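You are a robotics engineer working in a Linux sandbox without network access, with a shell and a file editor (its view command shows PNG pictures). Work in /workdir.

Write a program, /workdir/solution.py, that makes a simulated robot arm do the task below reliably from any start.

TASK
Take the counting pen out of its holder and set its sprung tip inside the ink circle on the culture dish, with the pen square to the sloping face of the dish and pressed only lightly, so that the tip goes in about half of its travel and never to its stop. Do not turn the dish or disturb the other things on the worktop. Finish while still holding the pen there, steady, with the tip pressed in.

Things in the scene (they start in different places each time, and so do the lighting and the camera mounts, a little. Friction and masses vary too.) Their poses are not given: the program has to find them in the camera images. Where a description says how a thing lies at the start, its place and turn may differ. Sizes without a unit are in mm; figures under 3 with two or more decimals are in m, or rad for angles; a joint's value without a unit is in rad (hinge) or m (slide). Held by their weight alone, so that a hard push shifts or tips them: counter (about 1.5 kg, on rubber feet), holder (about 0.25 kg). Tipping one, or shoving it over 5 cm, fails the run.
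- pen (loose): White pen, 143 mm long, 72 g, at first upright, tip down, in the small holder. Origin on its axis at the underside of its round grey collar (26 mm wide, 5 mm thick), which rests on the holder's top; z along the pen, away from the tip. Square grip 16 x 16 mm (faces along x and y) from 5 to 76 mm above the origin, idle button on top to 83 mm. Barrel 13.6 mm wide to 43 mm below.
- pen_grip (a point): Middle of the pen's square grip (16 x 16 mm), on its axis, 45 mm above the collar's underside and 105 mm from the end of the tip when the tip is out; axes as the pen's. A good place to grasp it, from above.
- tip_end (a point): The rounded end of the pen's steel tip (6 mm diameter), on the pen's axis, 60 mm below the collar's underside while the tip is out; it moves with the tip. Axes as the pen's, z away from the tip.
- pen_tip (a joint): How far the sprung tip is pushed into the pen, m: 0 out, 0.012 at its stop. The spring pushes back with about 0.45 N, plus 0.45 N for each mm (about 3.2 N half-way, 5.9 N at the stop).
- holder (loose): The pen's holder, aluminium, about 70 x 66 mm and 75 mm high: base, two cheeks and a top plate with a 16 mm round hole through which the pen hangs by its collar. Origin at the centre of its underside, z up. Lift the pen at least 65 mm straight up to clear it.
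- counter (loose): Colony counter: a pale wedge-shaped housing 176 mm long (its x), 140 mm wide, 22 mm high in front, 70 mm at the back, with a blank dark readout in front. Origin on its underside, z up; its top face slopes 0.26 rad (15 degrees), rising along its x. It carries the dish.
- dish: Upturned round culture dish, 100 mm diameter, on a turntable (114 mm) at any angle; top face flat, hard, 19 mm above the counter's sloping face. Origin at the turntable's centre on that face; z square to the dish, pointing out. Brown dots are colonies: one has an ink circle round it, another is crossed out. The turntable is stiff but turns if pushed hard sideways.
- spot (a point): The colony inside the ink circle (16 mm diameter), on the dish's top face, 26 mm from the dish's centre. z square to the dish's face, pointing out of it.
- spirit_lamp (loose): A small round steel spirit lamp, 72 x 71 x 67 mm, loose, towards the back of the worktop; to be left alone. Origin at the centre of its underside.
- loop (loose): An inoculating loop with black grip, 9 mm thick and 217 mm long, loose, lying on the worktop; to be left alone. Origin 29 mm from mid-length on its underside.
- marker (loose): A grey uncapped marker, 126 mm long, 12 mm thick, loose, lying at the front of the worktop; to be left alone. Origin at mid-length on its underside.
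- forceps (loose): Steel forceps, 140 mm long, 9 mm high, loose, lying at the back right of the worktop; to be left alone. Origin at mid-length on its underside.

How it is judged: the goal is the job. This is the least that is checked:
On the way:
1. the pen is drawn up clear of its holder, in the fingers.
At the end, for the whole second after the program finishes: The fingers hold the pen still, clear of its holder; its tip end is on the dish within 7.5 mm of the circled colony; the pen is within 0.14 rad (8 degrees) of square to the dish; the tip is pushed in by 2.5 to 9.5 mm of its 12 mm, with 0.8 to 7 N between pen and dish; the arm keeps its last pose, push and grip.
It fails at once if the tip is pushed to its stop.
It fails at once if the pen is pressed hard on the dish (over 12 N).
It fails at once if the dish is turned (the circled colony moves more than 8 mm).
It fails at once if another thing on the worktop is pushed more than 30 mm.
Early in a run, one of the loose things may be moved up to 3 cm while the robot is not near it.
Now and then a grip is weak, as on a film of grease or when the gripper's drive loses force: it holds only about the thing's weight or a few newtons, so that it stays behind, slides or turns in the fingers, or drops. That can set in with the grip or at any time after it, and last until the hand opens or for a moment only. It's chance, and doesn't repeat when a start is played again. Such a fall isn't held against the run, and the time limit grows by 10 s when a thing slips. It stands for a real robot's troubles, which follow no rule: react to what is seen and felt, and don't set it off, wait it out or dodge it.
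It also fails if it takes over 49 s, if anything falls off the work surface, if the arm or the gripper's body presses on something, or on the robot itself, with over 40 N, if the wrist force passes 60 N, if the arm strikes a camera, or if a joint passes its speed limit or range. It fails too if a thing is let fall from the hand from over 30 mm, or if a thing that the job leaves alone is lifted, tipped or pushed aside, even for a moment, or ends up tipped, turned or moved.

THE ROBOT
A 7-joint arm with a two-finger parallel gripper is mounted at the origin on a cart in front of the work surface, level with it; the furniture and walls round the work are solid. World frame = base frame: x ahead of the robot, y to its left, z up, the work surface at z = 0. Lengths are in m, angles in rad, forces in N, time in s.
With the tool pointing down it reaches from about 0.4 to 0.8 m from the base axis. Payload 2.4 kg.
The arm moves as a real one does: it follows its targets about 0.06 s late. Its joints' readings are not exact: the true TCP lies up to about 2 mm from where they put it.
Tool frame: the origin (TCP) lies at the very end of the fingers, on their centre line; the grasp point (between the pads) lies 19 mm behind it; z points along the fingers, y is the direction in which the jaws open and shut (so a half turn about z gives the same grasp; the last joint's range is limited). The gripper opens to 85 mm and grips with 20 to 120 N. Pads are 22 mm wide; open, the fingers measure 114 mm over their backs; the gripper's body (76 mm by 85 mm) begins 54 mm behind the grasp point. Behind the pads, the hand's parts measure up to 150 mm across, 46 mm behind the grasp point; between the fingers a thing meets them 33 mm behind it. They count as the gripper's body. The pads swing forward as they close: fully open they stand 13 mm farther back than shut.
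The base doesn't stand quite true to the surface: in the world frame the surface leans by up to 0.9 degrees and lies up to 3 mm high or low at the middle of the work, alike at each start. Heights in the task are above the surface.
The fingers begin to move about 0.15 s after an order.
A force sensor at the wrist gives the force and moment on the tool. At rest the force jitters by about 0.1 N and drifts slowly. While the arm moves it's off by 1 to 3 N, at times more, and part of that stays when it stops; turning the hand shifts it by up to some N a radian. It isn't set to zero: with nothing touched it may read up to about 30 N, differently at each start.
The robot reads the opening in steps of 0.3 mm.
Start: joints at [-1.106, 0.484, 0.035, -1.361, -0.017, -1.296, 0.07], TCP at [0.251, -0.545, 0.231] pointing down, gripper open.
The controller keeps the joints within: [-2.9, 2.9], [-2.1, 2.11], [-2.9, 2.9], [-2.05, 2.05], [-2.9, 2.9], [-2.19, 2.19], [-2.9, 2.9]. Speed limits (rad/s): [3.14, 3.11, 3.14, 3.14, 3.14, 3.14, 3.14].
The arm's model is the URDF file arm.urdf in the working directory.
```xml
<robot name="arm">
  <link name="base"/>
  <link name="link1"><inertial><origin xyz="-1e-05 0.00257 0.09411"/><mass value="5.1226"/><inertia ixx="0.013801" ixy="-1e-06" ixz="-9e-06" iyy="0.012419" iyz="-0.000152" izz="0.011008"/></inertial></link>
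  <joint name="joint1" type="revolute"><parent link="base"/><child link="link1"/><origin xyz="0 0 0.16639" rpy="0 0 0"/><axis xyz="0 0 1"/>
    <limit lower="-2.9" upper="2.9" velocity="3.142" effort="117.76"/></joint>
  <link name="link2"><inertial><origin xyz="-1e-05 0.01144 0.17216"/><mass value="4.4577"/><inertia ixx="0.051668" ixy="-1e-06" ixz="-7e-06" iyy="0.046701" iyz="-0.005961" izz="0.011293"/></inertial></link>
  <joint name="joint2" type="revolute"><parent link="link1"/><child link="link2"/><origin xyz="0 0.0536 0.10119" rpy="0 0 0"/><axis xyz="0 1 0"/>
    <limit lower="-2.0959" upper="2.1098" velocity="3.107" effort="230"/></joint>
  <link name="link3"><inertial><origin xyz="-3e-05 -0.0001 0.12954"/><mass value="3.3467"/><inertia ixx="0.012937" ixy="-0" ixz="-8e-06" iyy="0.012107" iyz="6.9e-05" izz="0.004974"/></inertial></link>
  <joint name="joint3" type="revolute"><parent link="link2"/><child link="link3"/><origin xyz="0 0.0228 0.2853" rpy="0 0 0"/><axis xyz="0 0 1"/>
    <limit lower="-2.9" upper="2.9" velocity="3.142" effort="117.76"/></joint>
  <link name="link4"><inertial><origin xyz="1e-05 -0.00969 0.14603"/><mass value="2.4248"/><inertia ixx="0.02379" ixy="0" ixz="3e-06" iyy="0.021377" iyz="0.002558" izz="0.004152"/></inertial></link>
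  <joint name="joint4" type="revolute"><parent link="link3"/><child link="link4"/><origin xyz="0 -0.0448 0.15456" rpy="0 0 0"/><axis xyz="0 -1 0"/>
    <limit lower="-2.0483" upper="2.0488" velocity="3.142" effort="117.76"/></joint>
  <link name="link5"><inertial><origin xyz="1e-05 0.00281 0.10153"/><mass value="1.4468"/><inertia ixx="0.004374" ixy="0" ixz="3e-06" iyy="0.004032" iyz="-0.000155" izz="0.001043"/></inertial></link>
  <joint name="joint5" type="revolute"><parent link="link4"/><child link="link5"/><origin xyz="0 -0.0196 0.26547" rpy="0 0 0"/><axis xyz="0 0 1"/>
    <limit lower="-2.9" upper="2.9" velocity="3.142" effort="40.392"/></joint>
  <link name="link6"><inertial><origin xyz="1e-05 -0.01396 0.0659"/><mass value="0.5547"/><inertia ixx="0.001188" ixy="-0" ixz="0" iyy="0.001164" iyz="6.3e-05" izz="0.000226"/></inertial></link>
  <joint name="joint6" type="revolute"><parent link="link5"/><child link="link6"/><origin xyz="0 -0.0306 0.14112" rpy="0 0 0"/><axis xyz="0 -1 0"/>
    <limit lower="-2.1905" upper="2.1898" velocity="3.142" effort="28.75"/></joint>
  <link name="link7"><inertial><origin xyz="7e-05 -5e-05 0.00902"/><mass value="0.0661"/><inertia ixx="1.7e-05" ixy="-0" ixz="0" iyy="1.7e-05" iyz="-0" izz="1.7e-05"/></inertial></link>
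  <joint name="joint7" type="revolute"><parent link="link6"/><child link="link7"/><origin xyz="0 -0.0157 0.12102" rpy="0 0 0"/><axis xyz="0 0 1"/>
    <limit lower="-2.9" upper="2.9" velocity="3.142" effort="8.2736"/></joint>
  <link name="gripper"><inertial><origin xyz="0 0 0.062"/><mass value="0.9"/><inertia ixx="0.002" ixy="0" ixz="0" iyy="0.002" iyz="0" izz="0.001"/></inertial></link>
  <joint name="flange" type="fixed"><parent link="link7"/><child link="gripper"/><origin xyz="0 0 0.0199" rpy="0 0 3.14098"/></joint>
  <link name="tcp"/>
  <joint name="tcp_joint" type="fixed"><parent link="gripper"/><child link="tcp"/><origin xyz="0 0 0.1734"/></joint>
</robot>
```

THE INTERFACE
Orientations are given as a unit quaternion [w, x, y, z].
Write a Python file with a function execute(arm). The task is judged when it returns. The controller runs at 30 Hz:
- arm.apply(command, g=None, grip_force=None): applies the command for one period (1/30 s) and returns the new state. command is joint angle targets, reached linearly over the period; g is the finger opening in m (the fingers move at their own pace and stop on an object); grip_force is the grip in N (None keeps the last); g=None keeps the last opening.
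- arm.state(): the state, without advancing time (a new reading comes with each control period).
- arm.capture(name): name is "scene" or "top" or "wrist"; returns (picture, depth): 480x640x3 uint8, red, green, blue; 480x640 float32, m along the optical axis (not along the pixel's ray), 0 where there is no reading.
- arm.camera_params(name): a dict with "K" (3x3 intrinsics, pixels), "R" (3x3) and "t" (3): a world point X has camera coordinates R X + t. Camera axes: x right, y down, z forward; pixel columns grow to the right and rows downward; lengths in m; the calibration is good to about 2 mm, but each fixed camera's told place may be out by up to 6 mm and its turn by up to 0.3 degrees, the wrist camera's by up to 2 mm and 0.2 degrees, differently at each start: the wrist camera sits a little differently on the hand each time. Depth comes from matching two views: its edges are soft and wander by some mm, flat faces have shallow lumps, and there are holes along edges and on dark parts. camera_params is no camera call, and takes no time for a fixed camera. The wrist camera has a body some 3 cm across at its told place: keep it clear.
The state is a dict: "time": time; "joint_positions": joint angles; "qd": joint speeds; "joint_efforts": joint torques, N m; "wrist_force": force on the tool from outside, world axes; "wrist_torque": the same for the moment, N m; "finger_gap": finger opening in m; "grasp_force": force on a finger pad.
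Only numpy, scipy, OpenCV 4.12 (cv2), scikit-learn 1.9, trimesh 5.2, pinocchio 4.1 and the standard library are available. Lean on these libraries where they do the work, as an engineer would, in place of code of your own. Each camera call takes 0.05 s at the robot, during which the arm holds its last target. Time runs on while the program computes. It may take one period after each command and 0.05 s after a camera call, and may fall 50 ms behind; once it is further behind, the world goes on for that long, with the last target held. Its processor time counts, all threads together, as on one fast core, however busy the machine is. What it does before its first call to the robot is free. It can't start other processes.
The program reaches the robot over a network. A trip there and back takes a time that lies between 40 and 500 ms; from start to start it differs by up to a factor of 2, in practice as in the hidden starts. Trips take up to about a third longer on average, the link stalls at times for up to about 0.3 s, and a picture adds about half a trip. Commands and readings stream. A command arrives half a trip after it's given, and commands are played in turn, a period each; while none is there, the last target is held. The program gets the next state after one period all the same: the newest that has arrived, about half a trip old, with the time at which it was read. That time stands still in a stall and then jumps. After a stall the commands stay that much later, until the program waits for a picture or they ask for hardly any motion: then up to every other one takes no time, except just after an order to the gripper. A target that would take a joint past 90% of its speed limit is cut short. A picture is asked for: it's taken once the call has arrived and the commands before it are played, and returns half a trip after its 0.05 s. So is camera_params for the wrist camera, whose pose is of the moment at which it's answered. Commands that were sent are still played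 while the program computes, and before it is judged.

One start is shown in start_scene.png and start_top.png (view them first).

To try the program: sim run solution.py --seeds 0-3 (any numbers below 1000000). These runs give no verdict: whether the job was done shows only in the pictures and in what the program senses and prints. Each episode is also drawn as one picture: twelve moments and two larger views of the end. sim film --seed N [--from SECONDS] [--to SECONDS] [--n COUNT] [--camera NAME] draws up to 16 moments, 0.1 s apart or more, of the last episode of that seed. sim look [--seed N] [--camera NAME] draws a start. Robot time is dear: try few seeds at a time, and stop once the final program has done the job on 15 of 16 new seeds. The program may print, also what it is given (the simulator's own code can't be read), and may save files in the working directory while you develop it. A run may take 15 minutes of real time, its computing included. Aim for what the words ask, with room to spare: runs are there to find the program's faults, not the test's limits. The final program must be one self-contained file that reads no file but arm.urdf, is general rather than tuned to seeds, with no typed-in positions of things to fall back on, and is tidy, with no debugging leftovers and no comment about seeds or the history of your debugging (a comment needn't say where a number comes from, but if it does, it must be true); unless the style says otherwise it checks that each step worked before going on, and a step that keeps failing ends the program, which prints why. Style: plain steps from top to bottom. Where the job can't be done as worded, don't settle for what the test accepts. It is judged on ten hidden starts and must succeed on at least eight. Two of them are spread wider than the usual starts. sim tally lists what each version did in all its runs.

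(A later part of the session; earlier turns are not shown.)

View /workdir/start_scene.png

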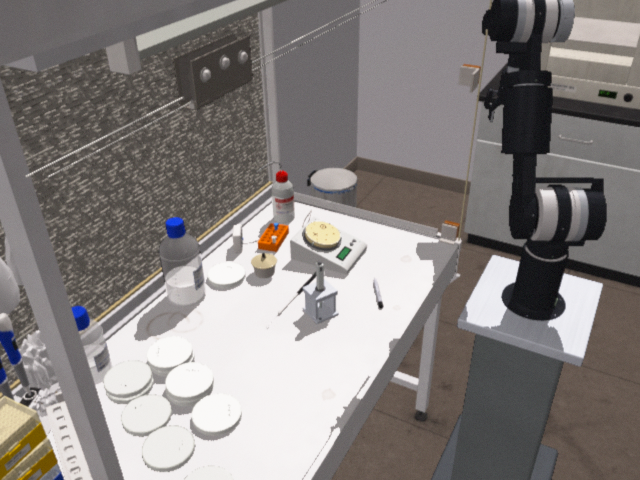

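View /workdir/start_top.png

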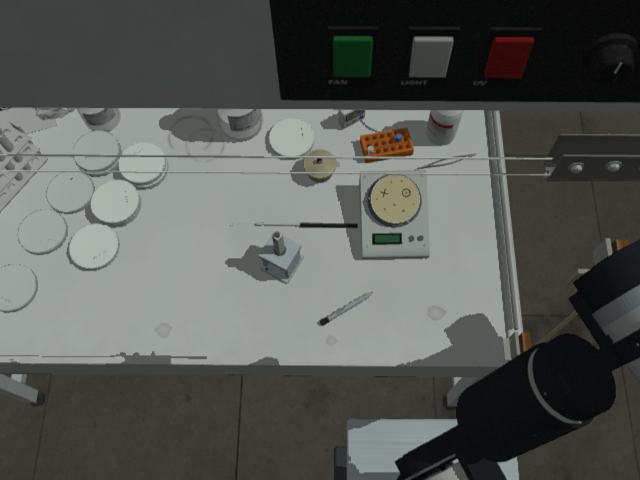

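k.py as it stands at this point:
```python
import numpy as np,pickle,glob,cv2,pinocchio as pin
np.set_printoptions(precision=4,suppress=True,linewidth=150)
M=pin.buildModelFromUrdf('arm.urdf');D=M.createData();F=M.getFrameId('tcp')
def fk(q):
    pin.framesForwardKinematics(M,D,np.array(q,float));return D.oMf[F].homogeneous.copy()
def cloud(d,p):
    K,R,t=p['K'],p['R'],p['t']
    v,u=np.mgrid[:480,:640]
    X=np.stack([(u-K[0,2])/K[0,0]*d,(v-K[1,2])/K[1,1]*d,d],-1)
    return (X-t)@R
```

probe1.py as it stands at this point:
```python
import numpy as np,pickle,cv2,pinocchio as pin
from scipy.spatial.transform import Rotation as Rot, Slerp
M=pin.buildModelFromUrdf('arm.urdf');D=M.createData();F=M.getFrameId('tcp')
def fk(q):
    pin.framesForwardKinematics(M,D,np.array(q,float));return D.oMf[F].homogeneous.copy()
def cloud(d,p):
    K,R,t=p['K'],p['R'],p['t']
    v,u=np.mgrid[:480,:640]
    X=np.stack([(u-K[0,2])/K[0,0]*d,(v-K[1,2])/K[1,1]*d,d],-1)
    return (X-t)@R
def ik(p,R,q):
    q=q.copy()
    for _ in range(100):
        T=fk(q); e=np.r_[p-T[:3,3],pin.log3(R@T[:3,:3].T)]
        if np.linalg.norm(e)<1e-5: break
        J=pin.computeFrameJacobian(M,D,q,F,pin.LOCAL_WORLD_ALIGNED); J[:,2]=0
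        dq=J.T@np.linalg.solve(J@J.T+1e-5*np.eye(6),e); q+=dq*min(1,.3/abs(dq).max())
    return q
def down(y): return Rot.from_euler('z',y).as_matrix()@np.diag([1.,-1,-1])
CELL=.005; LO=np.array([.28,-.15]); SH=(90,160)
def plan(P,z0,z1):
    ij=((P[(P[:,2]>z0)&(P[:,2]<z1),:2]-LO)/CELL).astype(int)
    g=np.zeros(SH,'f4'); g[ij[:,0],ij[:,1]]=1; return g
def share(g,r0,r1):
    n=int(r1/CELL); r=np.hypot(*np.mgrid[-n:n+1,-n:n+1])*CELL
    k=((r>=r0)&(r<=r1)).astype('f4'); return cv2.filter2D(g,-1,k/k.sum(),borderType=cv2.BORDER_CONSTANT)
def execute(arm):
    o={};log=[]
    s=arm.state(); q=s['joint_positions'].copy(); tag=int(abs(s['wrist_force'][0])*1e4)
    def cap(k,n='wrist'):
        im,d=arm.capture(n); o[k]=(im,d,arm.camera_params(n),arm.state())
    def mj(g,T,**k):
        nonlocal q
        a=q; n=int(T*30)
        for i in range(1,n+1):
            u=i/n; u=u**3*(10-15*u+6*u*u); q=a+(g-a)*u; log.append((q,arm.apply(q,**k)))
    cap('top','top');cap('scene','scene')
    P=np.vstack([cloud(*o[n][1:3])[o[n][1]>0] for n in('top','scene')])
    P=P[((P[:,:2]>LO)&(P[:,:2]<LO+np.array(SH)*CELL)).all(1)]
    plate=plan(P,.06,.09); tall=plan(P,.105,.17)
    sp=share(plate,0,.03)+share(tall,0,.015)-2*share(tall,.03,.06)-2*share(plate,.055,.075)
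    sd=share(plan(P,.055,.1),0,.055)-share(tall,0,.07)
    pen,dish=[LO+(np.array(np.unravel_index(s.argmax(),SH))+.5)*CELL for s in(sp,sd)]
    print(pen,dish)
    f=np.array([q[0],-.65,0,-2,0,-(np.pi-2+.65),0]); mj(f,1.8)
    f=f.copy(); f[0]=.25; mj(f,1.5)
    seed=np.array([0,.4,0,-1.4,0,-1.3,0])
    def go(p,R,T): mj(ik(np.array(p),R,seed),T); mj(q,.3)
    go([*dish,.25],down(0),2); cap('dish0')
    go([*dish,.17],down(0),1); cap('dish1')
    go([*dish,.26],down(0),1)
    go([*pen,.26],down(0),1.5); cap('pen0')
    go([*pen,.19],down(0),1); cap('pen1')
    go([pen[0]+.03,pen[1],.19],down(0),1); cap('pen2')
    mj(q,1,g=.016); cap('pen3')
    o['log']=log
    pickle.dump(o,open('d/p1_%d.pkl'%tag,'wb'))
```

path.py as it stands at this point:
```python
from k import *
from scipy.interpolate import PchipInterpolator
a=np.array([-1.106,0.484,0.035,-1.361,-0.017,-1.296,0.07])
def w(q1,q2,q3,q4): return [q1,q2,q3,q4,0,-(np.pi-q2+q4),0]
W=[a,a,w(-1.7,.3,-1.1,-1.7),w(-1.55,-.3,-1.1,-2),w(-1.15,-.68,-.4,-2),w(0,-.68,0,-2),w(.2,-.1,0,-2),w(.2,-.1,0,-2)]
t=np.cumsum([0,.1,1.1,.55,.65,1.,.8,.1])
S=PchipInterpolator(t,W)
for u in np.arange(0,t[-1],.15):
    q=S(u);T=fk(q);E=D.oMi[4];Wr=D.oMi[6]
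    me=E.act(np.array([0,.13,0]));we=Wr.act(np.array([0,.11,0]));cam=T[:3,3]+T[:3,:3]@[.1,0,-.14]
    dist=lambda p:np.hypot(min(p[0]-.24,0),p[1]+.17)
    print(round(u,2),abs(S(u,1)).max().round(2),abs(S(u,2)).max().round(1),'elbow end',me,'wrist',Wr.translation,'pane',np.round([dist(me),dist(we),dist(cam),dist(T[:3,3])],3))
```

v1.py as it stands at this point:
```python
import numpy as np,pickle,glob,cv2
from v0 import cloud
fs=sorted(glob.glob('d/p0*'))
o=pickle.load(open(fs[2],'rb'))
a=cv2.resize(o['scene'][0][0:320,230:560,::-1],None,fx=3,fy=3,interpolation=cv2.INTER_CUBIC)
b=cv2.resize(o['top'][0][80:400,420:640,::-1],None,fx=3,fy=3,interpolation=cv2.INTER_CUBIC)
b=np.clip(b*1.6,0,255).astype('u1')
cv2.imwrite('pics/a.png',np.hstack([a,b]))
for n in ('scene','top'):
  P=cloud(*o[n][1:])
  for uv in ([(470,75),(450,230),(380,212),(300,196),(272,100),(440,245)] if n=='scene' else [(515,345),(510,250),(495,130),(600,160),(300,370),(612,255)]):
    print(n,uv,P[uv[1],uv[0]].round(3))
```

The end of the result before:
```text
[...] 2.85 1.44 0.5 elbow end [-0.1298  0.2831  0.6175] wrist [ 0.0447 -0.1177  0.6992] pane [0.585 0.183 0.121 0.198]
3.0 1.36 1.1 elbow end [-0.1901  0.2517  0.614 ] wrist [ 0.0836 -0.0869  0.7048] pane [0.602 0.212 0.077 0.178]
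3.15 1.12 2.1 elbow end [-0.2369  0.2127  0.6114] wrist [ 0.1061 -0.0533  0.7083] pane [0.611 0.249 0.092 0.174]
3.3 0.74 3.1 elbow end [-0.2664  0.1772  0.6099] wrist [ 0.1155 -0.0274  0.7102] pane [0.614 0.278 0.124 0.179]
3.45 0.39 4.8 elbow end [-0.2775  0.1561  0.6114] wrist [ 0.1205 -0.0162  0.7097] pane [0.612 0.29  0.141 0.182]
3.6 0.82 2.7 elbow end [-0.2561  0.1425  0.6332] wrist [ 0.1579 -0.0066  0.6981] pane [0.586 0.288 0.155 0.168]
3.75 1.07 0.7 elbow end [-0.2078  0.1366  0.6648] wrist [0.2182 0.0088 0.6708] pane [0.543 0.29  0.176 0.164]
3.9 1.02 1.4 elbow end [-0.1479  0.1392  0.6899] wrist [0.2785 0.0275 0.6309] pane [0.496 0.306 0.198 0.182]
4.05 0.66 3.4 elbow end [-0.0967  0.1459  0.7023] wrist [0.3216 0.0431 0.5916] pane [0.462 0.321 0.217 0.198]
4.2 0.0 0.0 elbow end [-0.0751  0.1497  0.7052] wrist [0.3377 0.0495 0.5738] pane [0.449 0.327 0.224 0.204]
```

```bash
cd /workdir; python - <<'E'
s=open('path.py').read()
a=s.index("W=[");b=s.index("S=Pch")
s=s[:a]+"""W=[a,a,w(-1.35,.38,0,-1.48),w(-1.7,.2,-1.,-1.75),w(-1.55,-.3,-1.,-2),w(-1.15,-.68,-.4,-2),w(0,-.68,0,-2),w(.2,-.1,0,-2),w(.2,-.1,0,-2)]
t=np.cumsum([0,.1,.5,.8,.5,.65,1.,.8,.1])
"""+s[b:]
open('path.py','w').write(s)
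s=open('probe1.py').read()
a=s.index("    f=np.array([q[0]");b=s.index("    seed=")
s=s[:a]+"""    from scipy.interpolate import PchipInterpolator
    def w(q1,q2,q3,q4): return [q1,q2,q3,q4,0,-(np.pi-q2+q4),0]
    W=[q,q,w(-1.35,.38,0,-1.48),w(-1.7,.2,-1.,-1.75),w(-1.55,-.3,-1.,-2),w(-1.15,-.68,-.4,-2),w(0,-.68,0,-2),w(.2,-.1,0,-2),w(.2,-.1,0,-2)]
    t=np.cumsum([0,.1,.5,.8,.5,.65,1.,.8,.1]); S=PchipInterpolator(t,W)
    for u in np.arange(.1,t[-1]-.05,1/30): q=S(u); log.append((q,arm.apply(q)))
"""+s[b:]
open('probe1.py','w').write(s)
E
python path.py | head -14; sim run probe1.py --seeds 0
```

```text
0.0 0.0 0.0 elbow end [ 0.235  -0.1082  0.6583] wrist [ 0.2643 -0.5375  0.5459] pane [0.062 0.315 0.466 0.375]
0.15 0.18 3.4 elbow end [ 0.2341 -0.1087  0.6587] wrist [ 0.2613 -0.5381  0.5462] pane [0.062 0.316 0.467 0.376]
0.3 0.55 1.5 elbow end [ 0.2238 -0.1138  0.6632] wrist [ 0.223  -0.544   0.5503] pane [0.058 0.328 0.473 0.382]
0.45 0.65 0.7 elbow end [ 0.2077 -0.1201  0.6701] wrist [ 0.1614 -0.5475  0.556 ] pane [0.059 0.342 0.482 0.394]
0.6 0.46 8.8 elbow end [ 0.1934 -0.1238  0.6761] wrist [ 0.1029 -0.5435  0.5601] pane [0.066 0.351 0.492 0.407]
0.75 1.19 5.4 elbow end [ 0.1822 -0.135   0.6776] wrist [ 0.0152 -0.5311  0.5635] pane [0.068 0.374 0.522 0.441]
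0.9 1.75 2.1 elbow end [ 0.166  -0.1577  0.6756] wrist [-0.1188 -0.4832  0.5722] pane [0.075 0.425 0.581 0.509]
1.05 1.81 1.3 elbow end [ 0.1418 -0.179   0.674 ] wrist [-0.2428 -0.3849  0.5874] pane [0.099 0.482 0.644 0.579]
1.2 1.37 4.6 elbow end [ 0.116  -0.1877  0.6756] wrist [-0.3156 -0.2654  0.6015] pane [0.125 0.523 0.688 0.626]
1.35 0.43 8.0 elbow end [ 0.1014 -0.179   0.6816] wrist [-0.3364 -0.1781  0.6036] pane [0.139 0.538 0.701 0.638]
1.5 0.87 3.8 elbow end [ 0.106  -0.1441  0.6938] wrist [-0.3272 -0.1413  0.593 ] pane [0.137 0.524 0.681 0.609]
1.65 1.22 1.1 elbow end [ 0.1173 -0.0691  0.7092] wrist [-0.3071 -0.0954  0.5792] pane [0.159 0.496 0.638 0.55 ]
1.8 1.09 2.9 elbow end [0.1228 0.0175 0.7128] wrist [-0.2899 -0.0562  0.5645] pane [0.221 0.473 0.592 0.491]
1.95 0.78 5.9 elbow end [0.1196 0.0837 0.7062] wrist [-0.2837 -0.0378  0.5636] pane [0.281 0.462 0.564 0.457]
seed 0: stopped at 14.82 s: the program stopped with an error, or used up its computing time (14.82 s, 0.12 s of it while the program computed)
  peaks (forces smoothed over 0.04 s; joint_speed as a share of its limit): {'wrist_N': 4.13, 'joint_speed': 0.59}
  printed:
    Traceback (most recent call last):
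      File "/workdir/probe1.py", line 58, in execute
        mj(q,1,g=.016); cap('pen3')
        ~~^^^^^^^^^^^^
    TypeError: execute.<locals>.mj() got multiple values for argument 'g'
    [ 0.5925 -0.0475] [0.5525 0.3525]
seed 0 drawn, picture: /workdir/pics/film_10_0.png
1 run
```

```bash
cd /workdir; sed -i 's/def mj(g,T/def mj(gg,T/; s/q=a+(g-a)\*u/q=a+(gg-a)*u/' probe1.py; sim run probe1.py --seeds 1-2; python -c "
from k import *
L=[]
for f in sorted(glob.glob('d/p1*')):
  o=pickle.load(open(f,'rb'))
  for ks in (('dish0','dish1','pen0'),('pen1','pen2','pen3')):
    L.append(np.hstack([o[k][0][...,::-1] for k in ks]))
cv2.imwrite('pics/a.png',np.vstack(L))"
```

View /workdir/pics/a.png

```text
seed 1: ran (17.31 s, 0.13 s of it while the program computed)
  peaks (forces smoothed over 0.04 s; joint_speed as a share of its limit): {'wrist_N': 8.06, 'joint_speed': 0.6}
  printed:
    [0.6125 0.0875] [0.4475 0.4375]
seed 2: ran (17.28 s, 0.14 s of it while the program computed)
  peaks (forces smoothed over 0.04 s; joint_speed as a share of its limit): {'wrist_N': 4.13, 'joint_speed': 0.59}
  printed:
    [0.6175 0.3375] [ 0.5225 -0.0075]
seed 1 drawn, picture: /workdir/pics/film_12_1.png
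seed 2 drawn, picture: /workdir/pics/film_12_2.png
2 run
```

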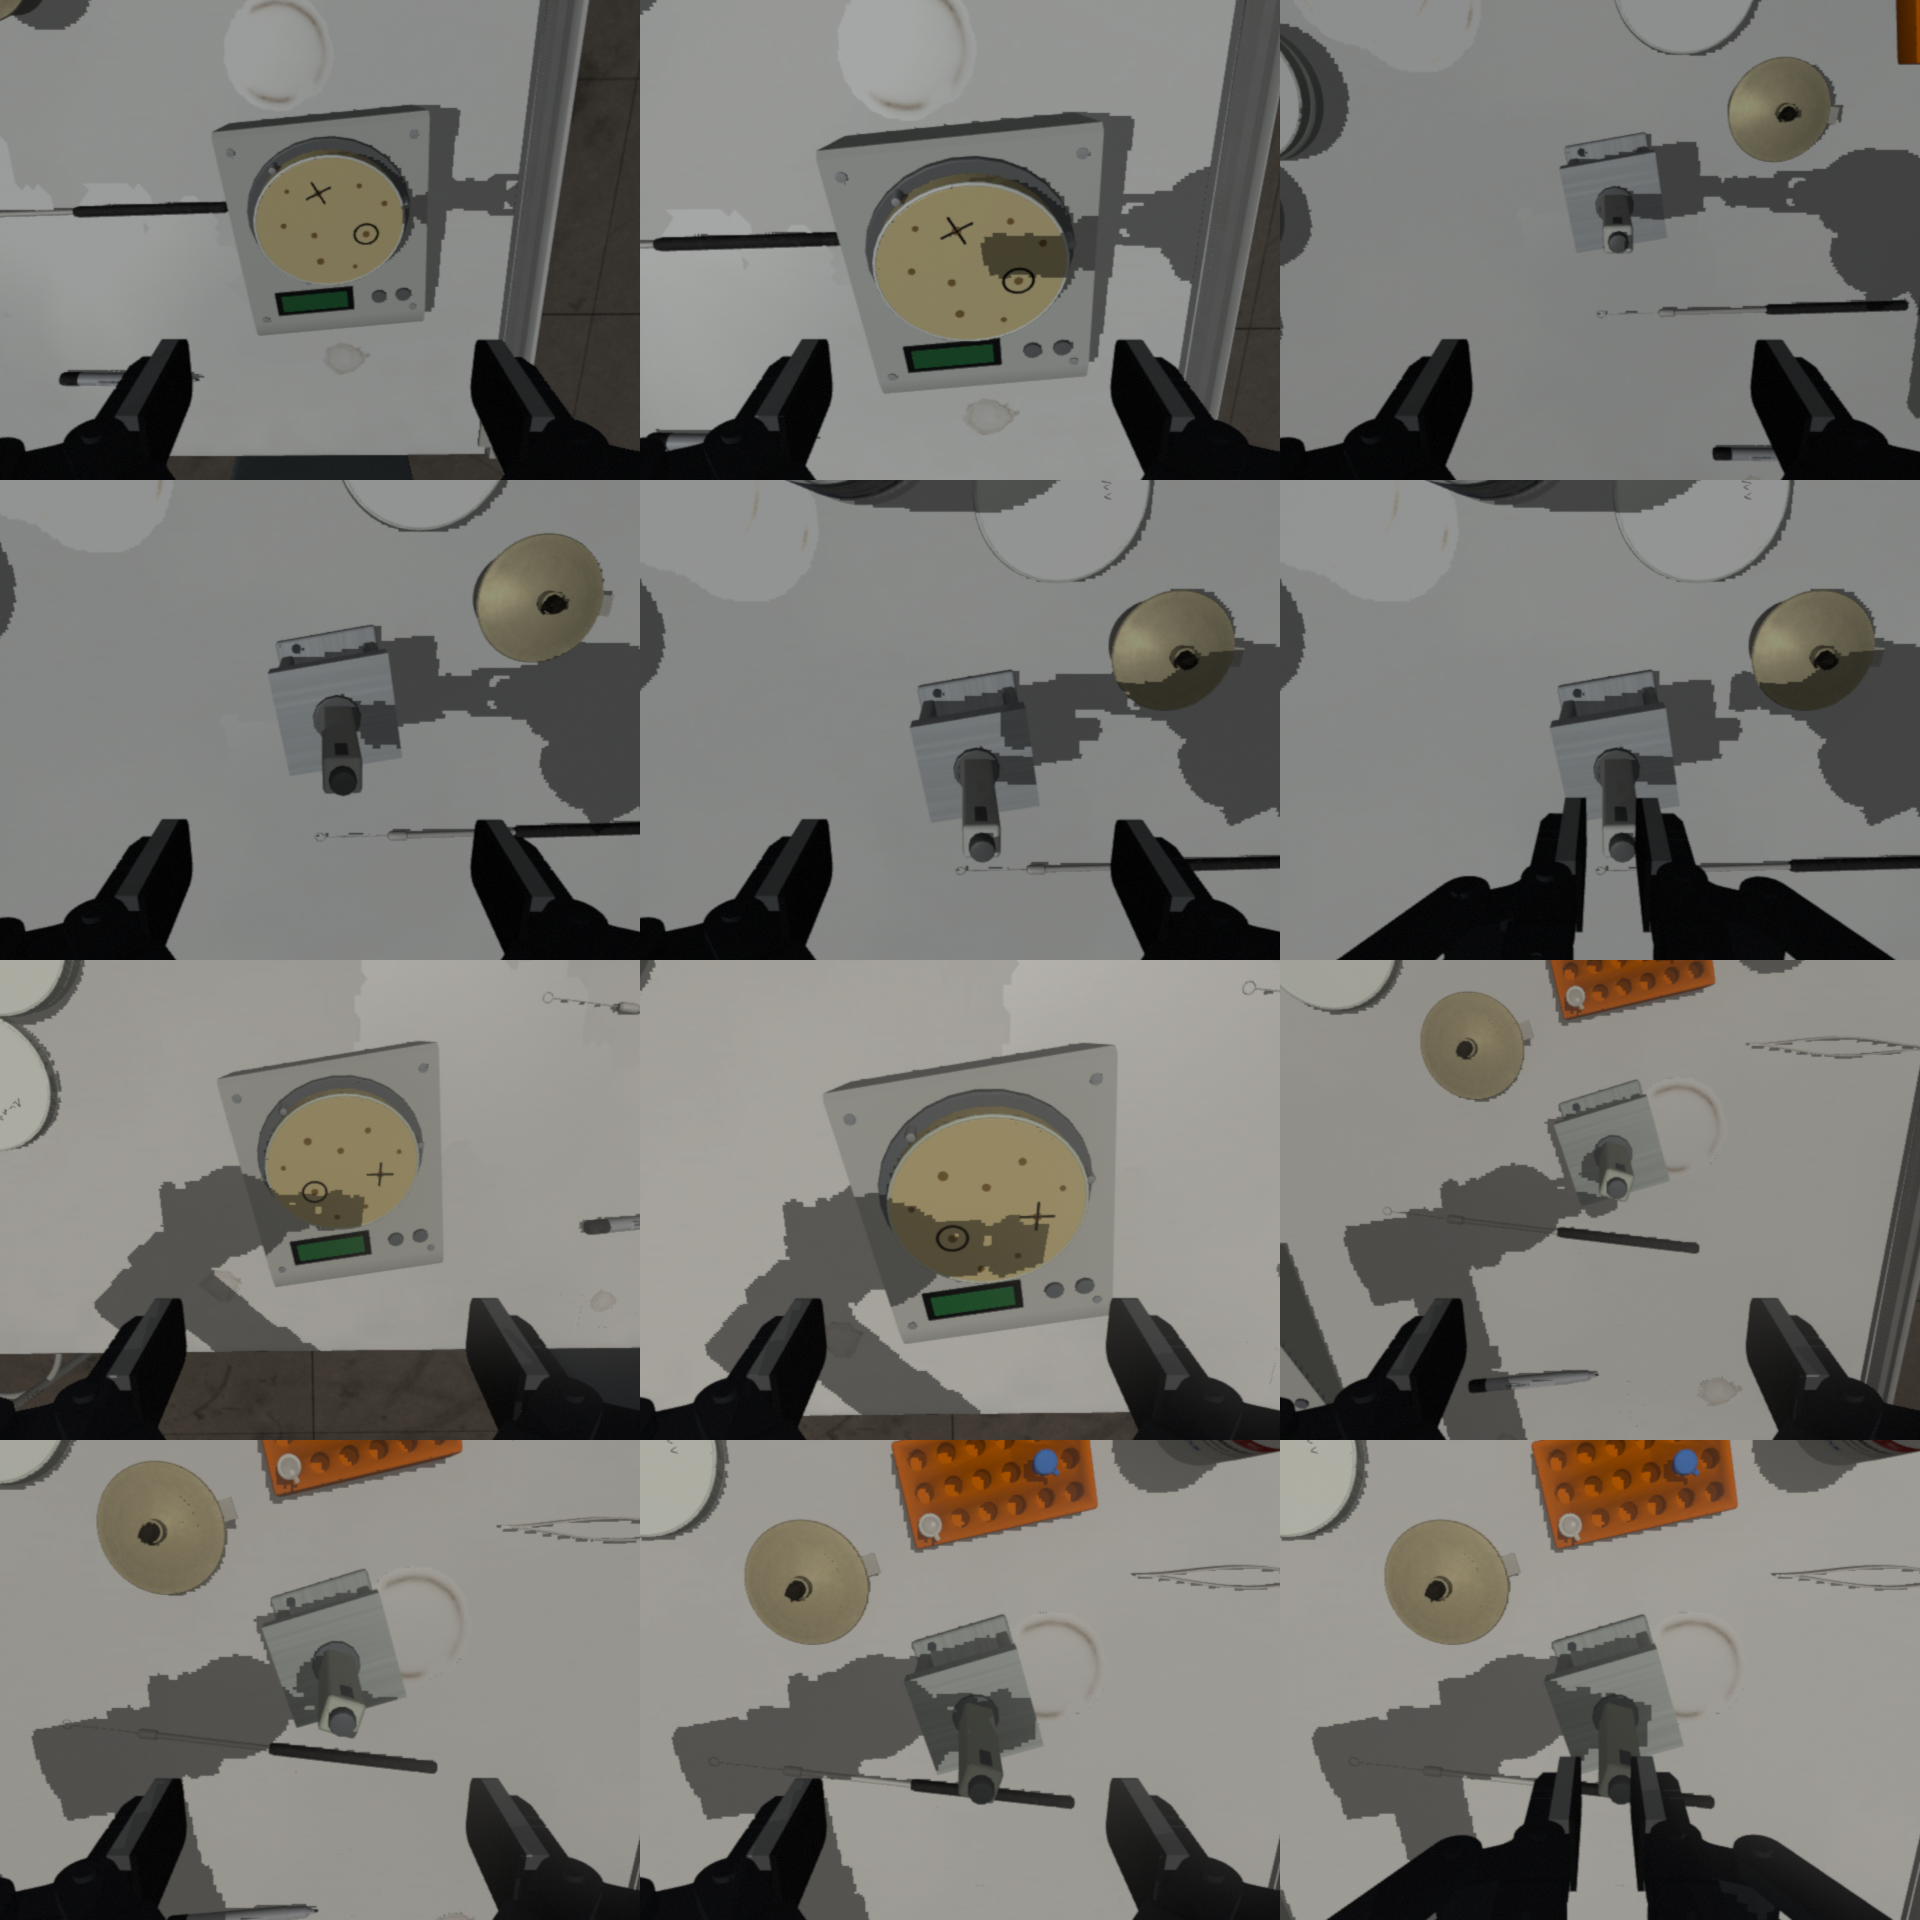

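```bash
cd /workdir; cat > v6.py <<'E'
from k import *
L=[]
for f in sorted(glob.glob('d/p1*')):
  o=pickle.load(open(f,'rb'))
  for k in ('pen0','pen1','pen2'):
    im,d,p,s=o[k];P=cloud(d,p);c=fk(o['pen1'][3]['joint_positions'])[:2,3]
    z=cv2.applyColorMap(np.clip((P[...,2]+.01)/.18*255,0,255).astype('u1'),cv2.COLORMAP_TURBO); z[d==0]=0
    Q=P[d>0];Q=Q[(abs(Q[:,:2]-c)<.05).all(1)]
    col=cv2.applyColorMap(np.clip((Q[:,2]+.01)/.18*255,0,255).astype('u1')[:,None],cv2.COLORMAP_TURBO)[:,0]
    a=np.zeros((300,900,3),'u1');i=np.argsort(Q[:,2]);Q=Q[i];col=col[i]
    a[((c[0]+.05-Q[:,0])*3000).astype(int),((c[1]+.05-Q[:,1])*3000).astype(int)]=col
    m=(Q[:,2]>.066)&(Q[:,2]<.165)
    a[((.165-Q[m,2])*3000).astype(int),(300+(Q[m,0]-c[0]+.05)*3000).astype(int)]=col[m]
    a[((.165-Q[m,2])*3000).astype(int),(600+(Q[m,1]-c[1]+.05)*3000).astype(int)]=col[m]
    L.append(np.hstack([im[110:410,190:490,::-1],z[110:410,190:490],a]))
    A=P[(d>0)&(abs(P[...,2])<.008)&(P[...,0]>.3)];w=np.linalg.lstsq(np.c_[A[:,:2]-c,np.ones(len(A))],A[:,2],rcond=None)[0]
    m=(abs(Q[:,2]-.075)<.005)
    print(k,'table',w,'plate',np.median(Q[m,2]),'top',np.percentile(Q[Q[:,2]>.14,2],[50,90,99]),Q[Q[:,2]>.148,:2].mean(0))
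cv2.imwrite('pics/a.png',np.vstack(L))
E
python v6.py
```

View /workdir/pics/a.png

```text
pen0 table [-0.0015  0.0014  0.0032] plate 0.07803588521338774 top [0.3051 0.3267 0.3332] [0.6234 0.336 ]
pen1 table [-0.0018  0.0012  0.0029] plate 0.0777183533913075 top [0.233  0.2563 0.2632] [0.6231 0.337 ]
pen2 table [-0.0016  0.0012  0.0029] plate 0.07767659289766461 top [0.2331 0.2564 0.2632] [0.651  0.3355]
pen0 table [-0.0036  0.0041  0.0024] plate 0.07715063664715545 top [0.3053 0.3274 0.3343] [0.6194 0.085 ]
pen1 table [-0.0036  0.0038  0.0023] plate 0.07703275686401181 top [0.2339 0.2573 0.2641] [0.6196 0.0861]
pen2 table [-0.0031  0.0035  0.0024] plate 0.07705484368033536 top [0.2338 0.2572 0.2641] [0.6474 0.0858]
```

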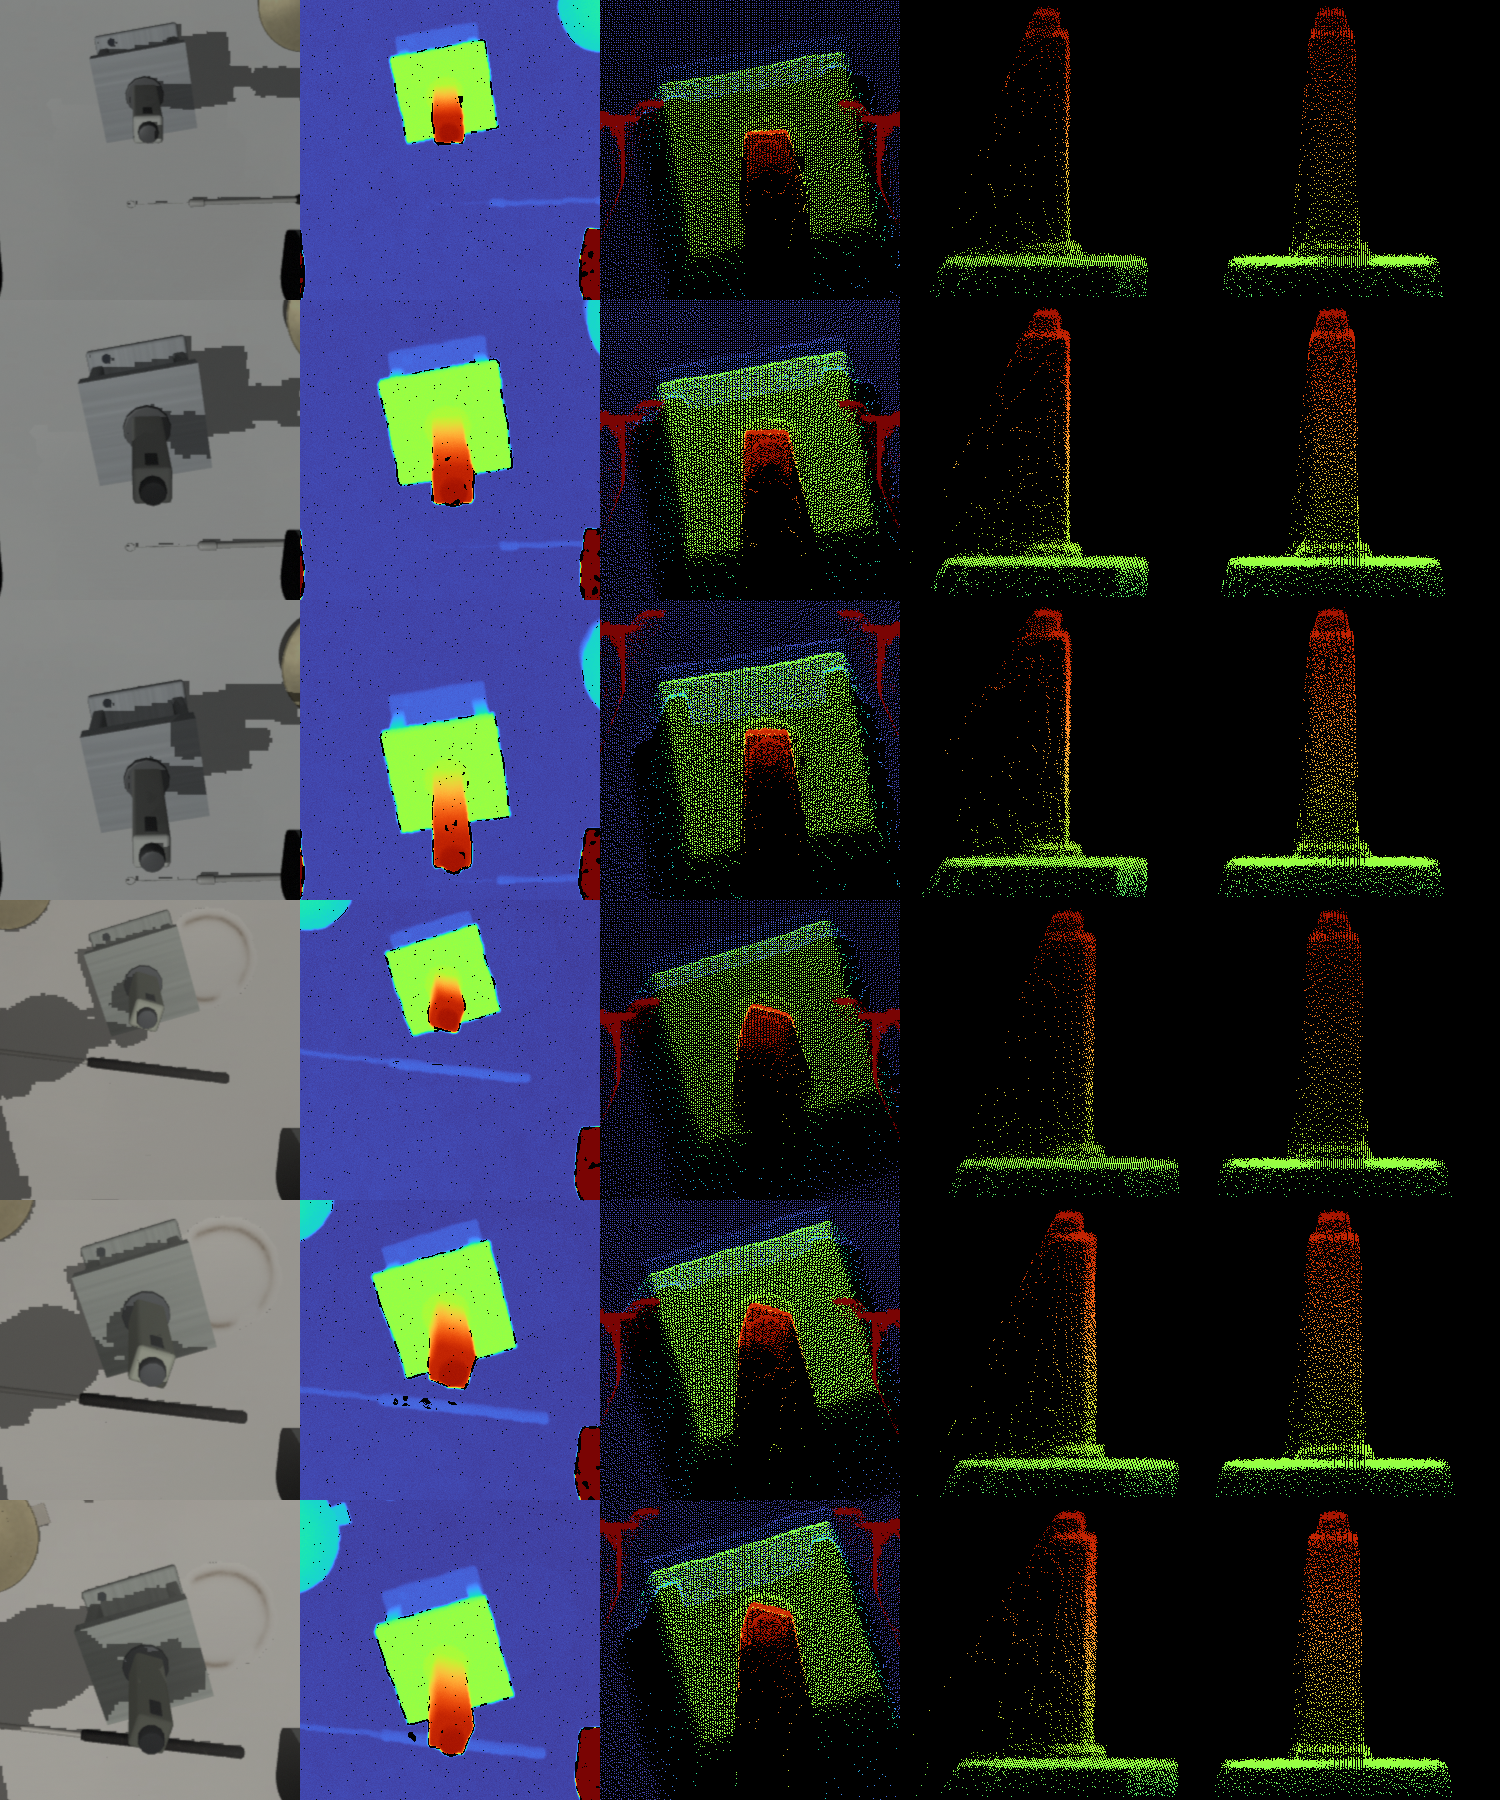

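```bash
cd /workdir; for s in $(seq 10 39); do sim look --seed $s --camera top; done | awk '{print $2}' > looks.txt; python -c "
import cv2,numpy as np
L=[cv2.imread(f.strip())[100:390,130:540] for f in open('looks.txt')]
cv2.imwrite('pics/a.png',np.vstack([np.hstack(L[i:i+5]) for i in range(0,30,5)]))"
```

View /workdir/pics/a.png

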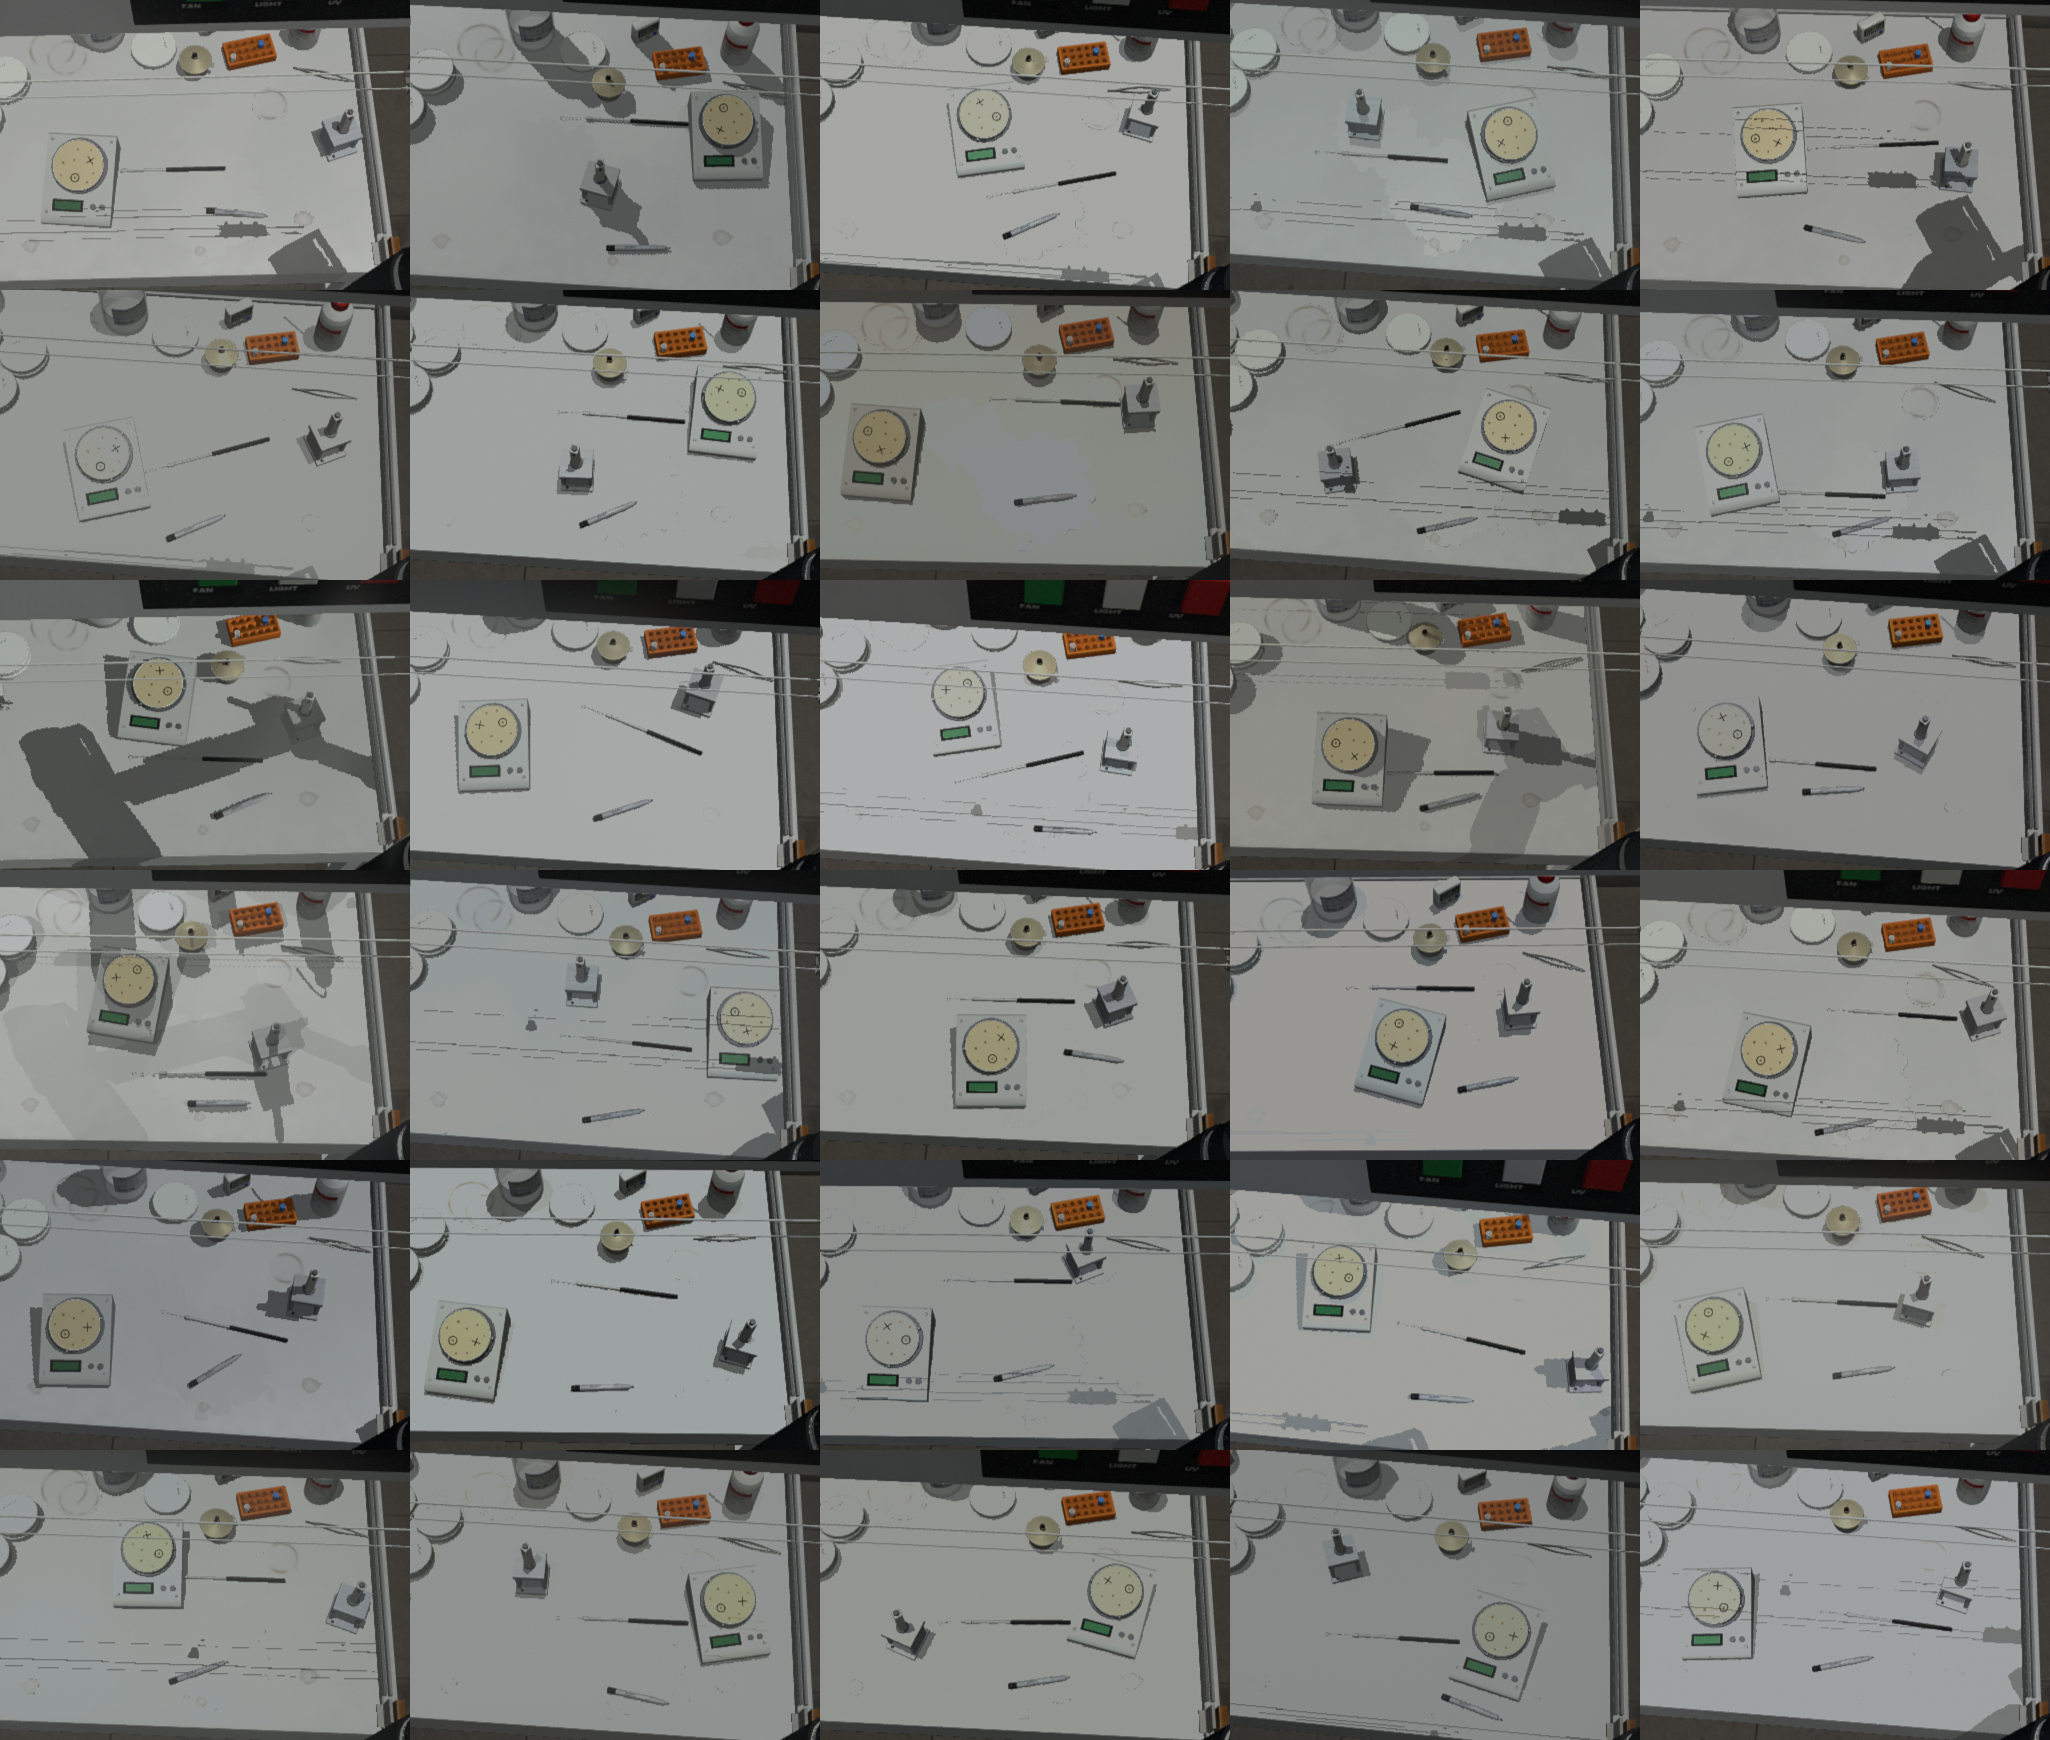

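```bash
cd /workdir; cat > plot.py <<'E'
import numpy as np,cv2
def plot(t,Y,title,w=1500,h=260):
    Y=np.array(Y).reshape(len(t),-1);t=np.array(t);a=np.full((h,w,3),255,'u1');lo,hi=Y.min(),Y.max()+1e-9
    for v in np.linspace(lo,hi,5):
        y=int(h-10-(v-lo)/(hi-lo)*(h-30));cv2.line(a,(0,y),(w,y),(220,)*3);cv2.putText(a,'%.2f'%v,(0,y),0,.4,(0,0,0))
    for v in range(int(t[0])+1,int(t[-1])+1):
        x=int((v-t[0])/(t[-1]-t[0])*w);cv2.line(a,(x,0),(x,h),(220,)*3);cv2.putText(a,str(v),(x,h-1),0,.4,(0,0,0))
    for y,c in zip(Y.T,[(0,0,255),(0,160,0),(255,0,0),(0,0,0)]):
        cv2.polylines(a,[np.c_[(t-t[0])/(t[-1]-t[0])*w,h-10-(y-lo)/(hi-lo)*(h-30)].astype('i4')],0,c)
    cv2.putText(a,title,(60,14),0,.5,(0,0,0));return a
E
cat > v7.py <<'E'
from k import *
from plot import plot
L=[]
for f in sorted(glob.glob('d/p1*')):
  o=pickle.load(open(f,'rb'));l=o['log'];t=[s['time'] for q,s in l]
  L+=[plot(t,[s['wrist_force']-l[0][1]['wrist_force'] for q,s in l],'F'),plot(t,[np.clip((fk(s['joint_positions'])-fk(q))[:3,3]*1e3,-2,2) for q,s in l],'err')]
  print([(round(s['time'],2),round(s['finger_gap'],4),round(s['grasp_force'],1)) for q,s in l[-30::2]])
cv2.imwrite('pics/a.png',np.vstack(L))
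E
python v7.py
```

View /workdir/pics/a.png

```text
[(14.84, 0.0854, 0.0), (14.91, 0.0854, 0.0), (14.97, 0.0854, 0.0), (15.03, 0.082, 0.0), (15.11, 0.0722, 0.0), (15.18, 0.0627, 0.0), (15.23, 0.0542, 0.0), (15.31, 0.0425, 0.0), (15.38, 0.0321, 0.0), (15.44, 0.0214, 0.0), (15.51, 0.0162, 0.0), (15.57, 0.0159, 0.0), (15.63, 0.0159, 0.0), (15.7, 0.0159, 0.0), (15.77, 0.0159, 0.0)]
[(14.86, 0.0854, 0.0), (14.92, 0.0854, 0.0), (14.99, 0.0854, 0.0), (15.06, 0.0808, 0.0), (15.12, 0.0731, 0.0), (15.18, 0.064, 0.0), (15.26, 0.0529, 0.0), (15.32, 0.0441, 0.0), (15.39, 0.0321, 0.0), (15.46, 0.0214, 0.0), (15.53, 0.0162, 0.0), (15.53, 0.0159, 0.0), (15.66, 0.0159, 0.0), (15.72, 0.0159, 0.0), (15.78, 0.0159, 0.0)]
```

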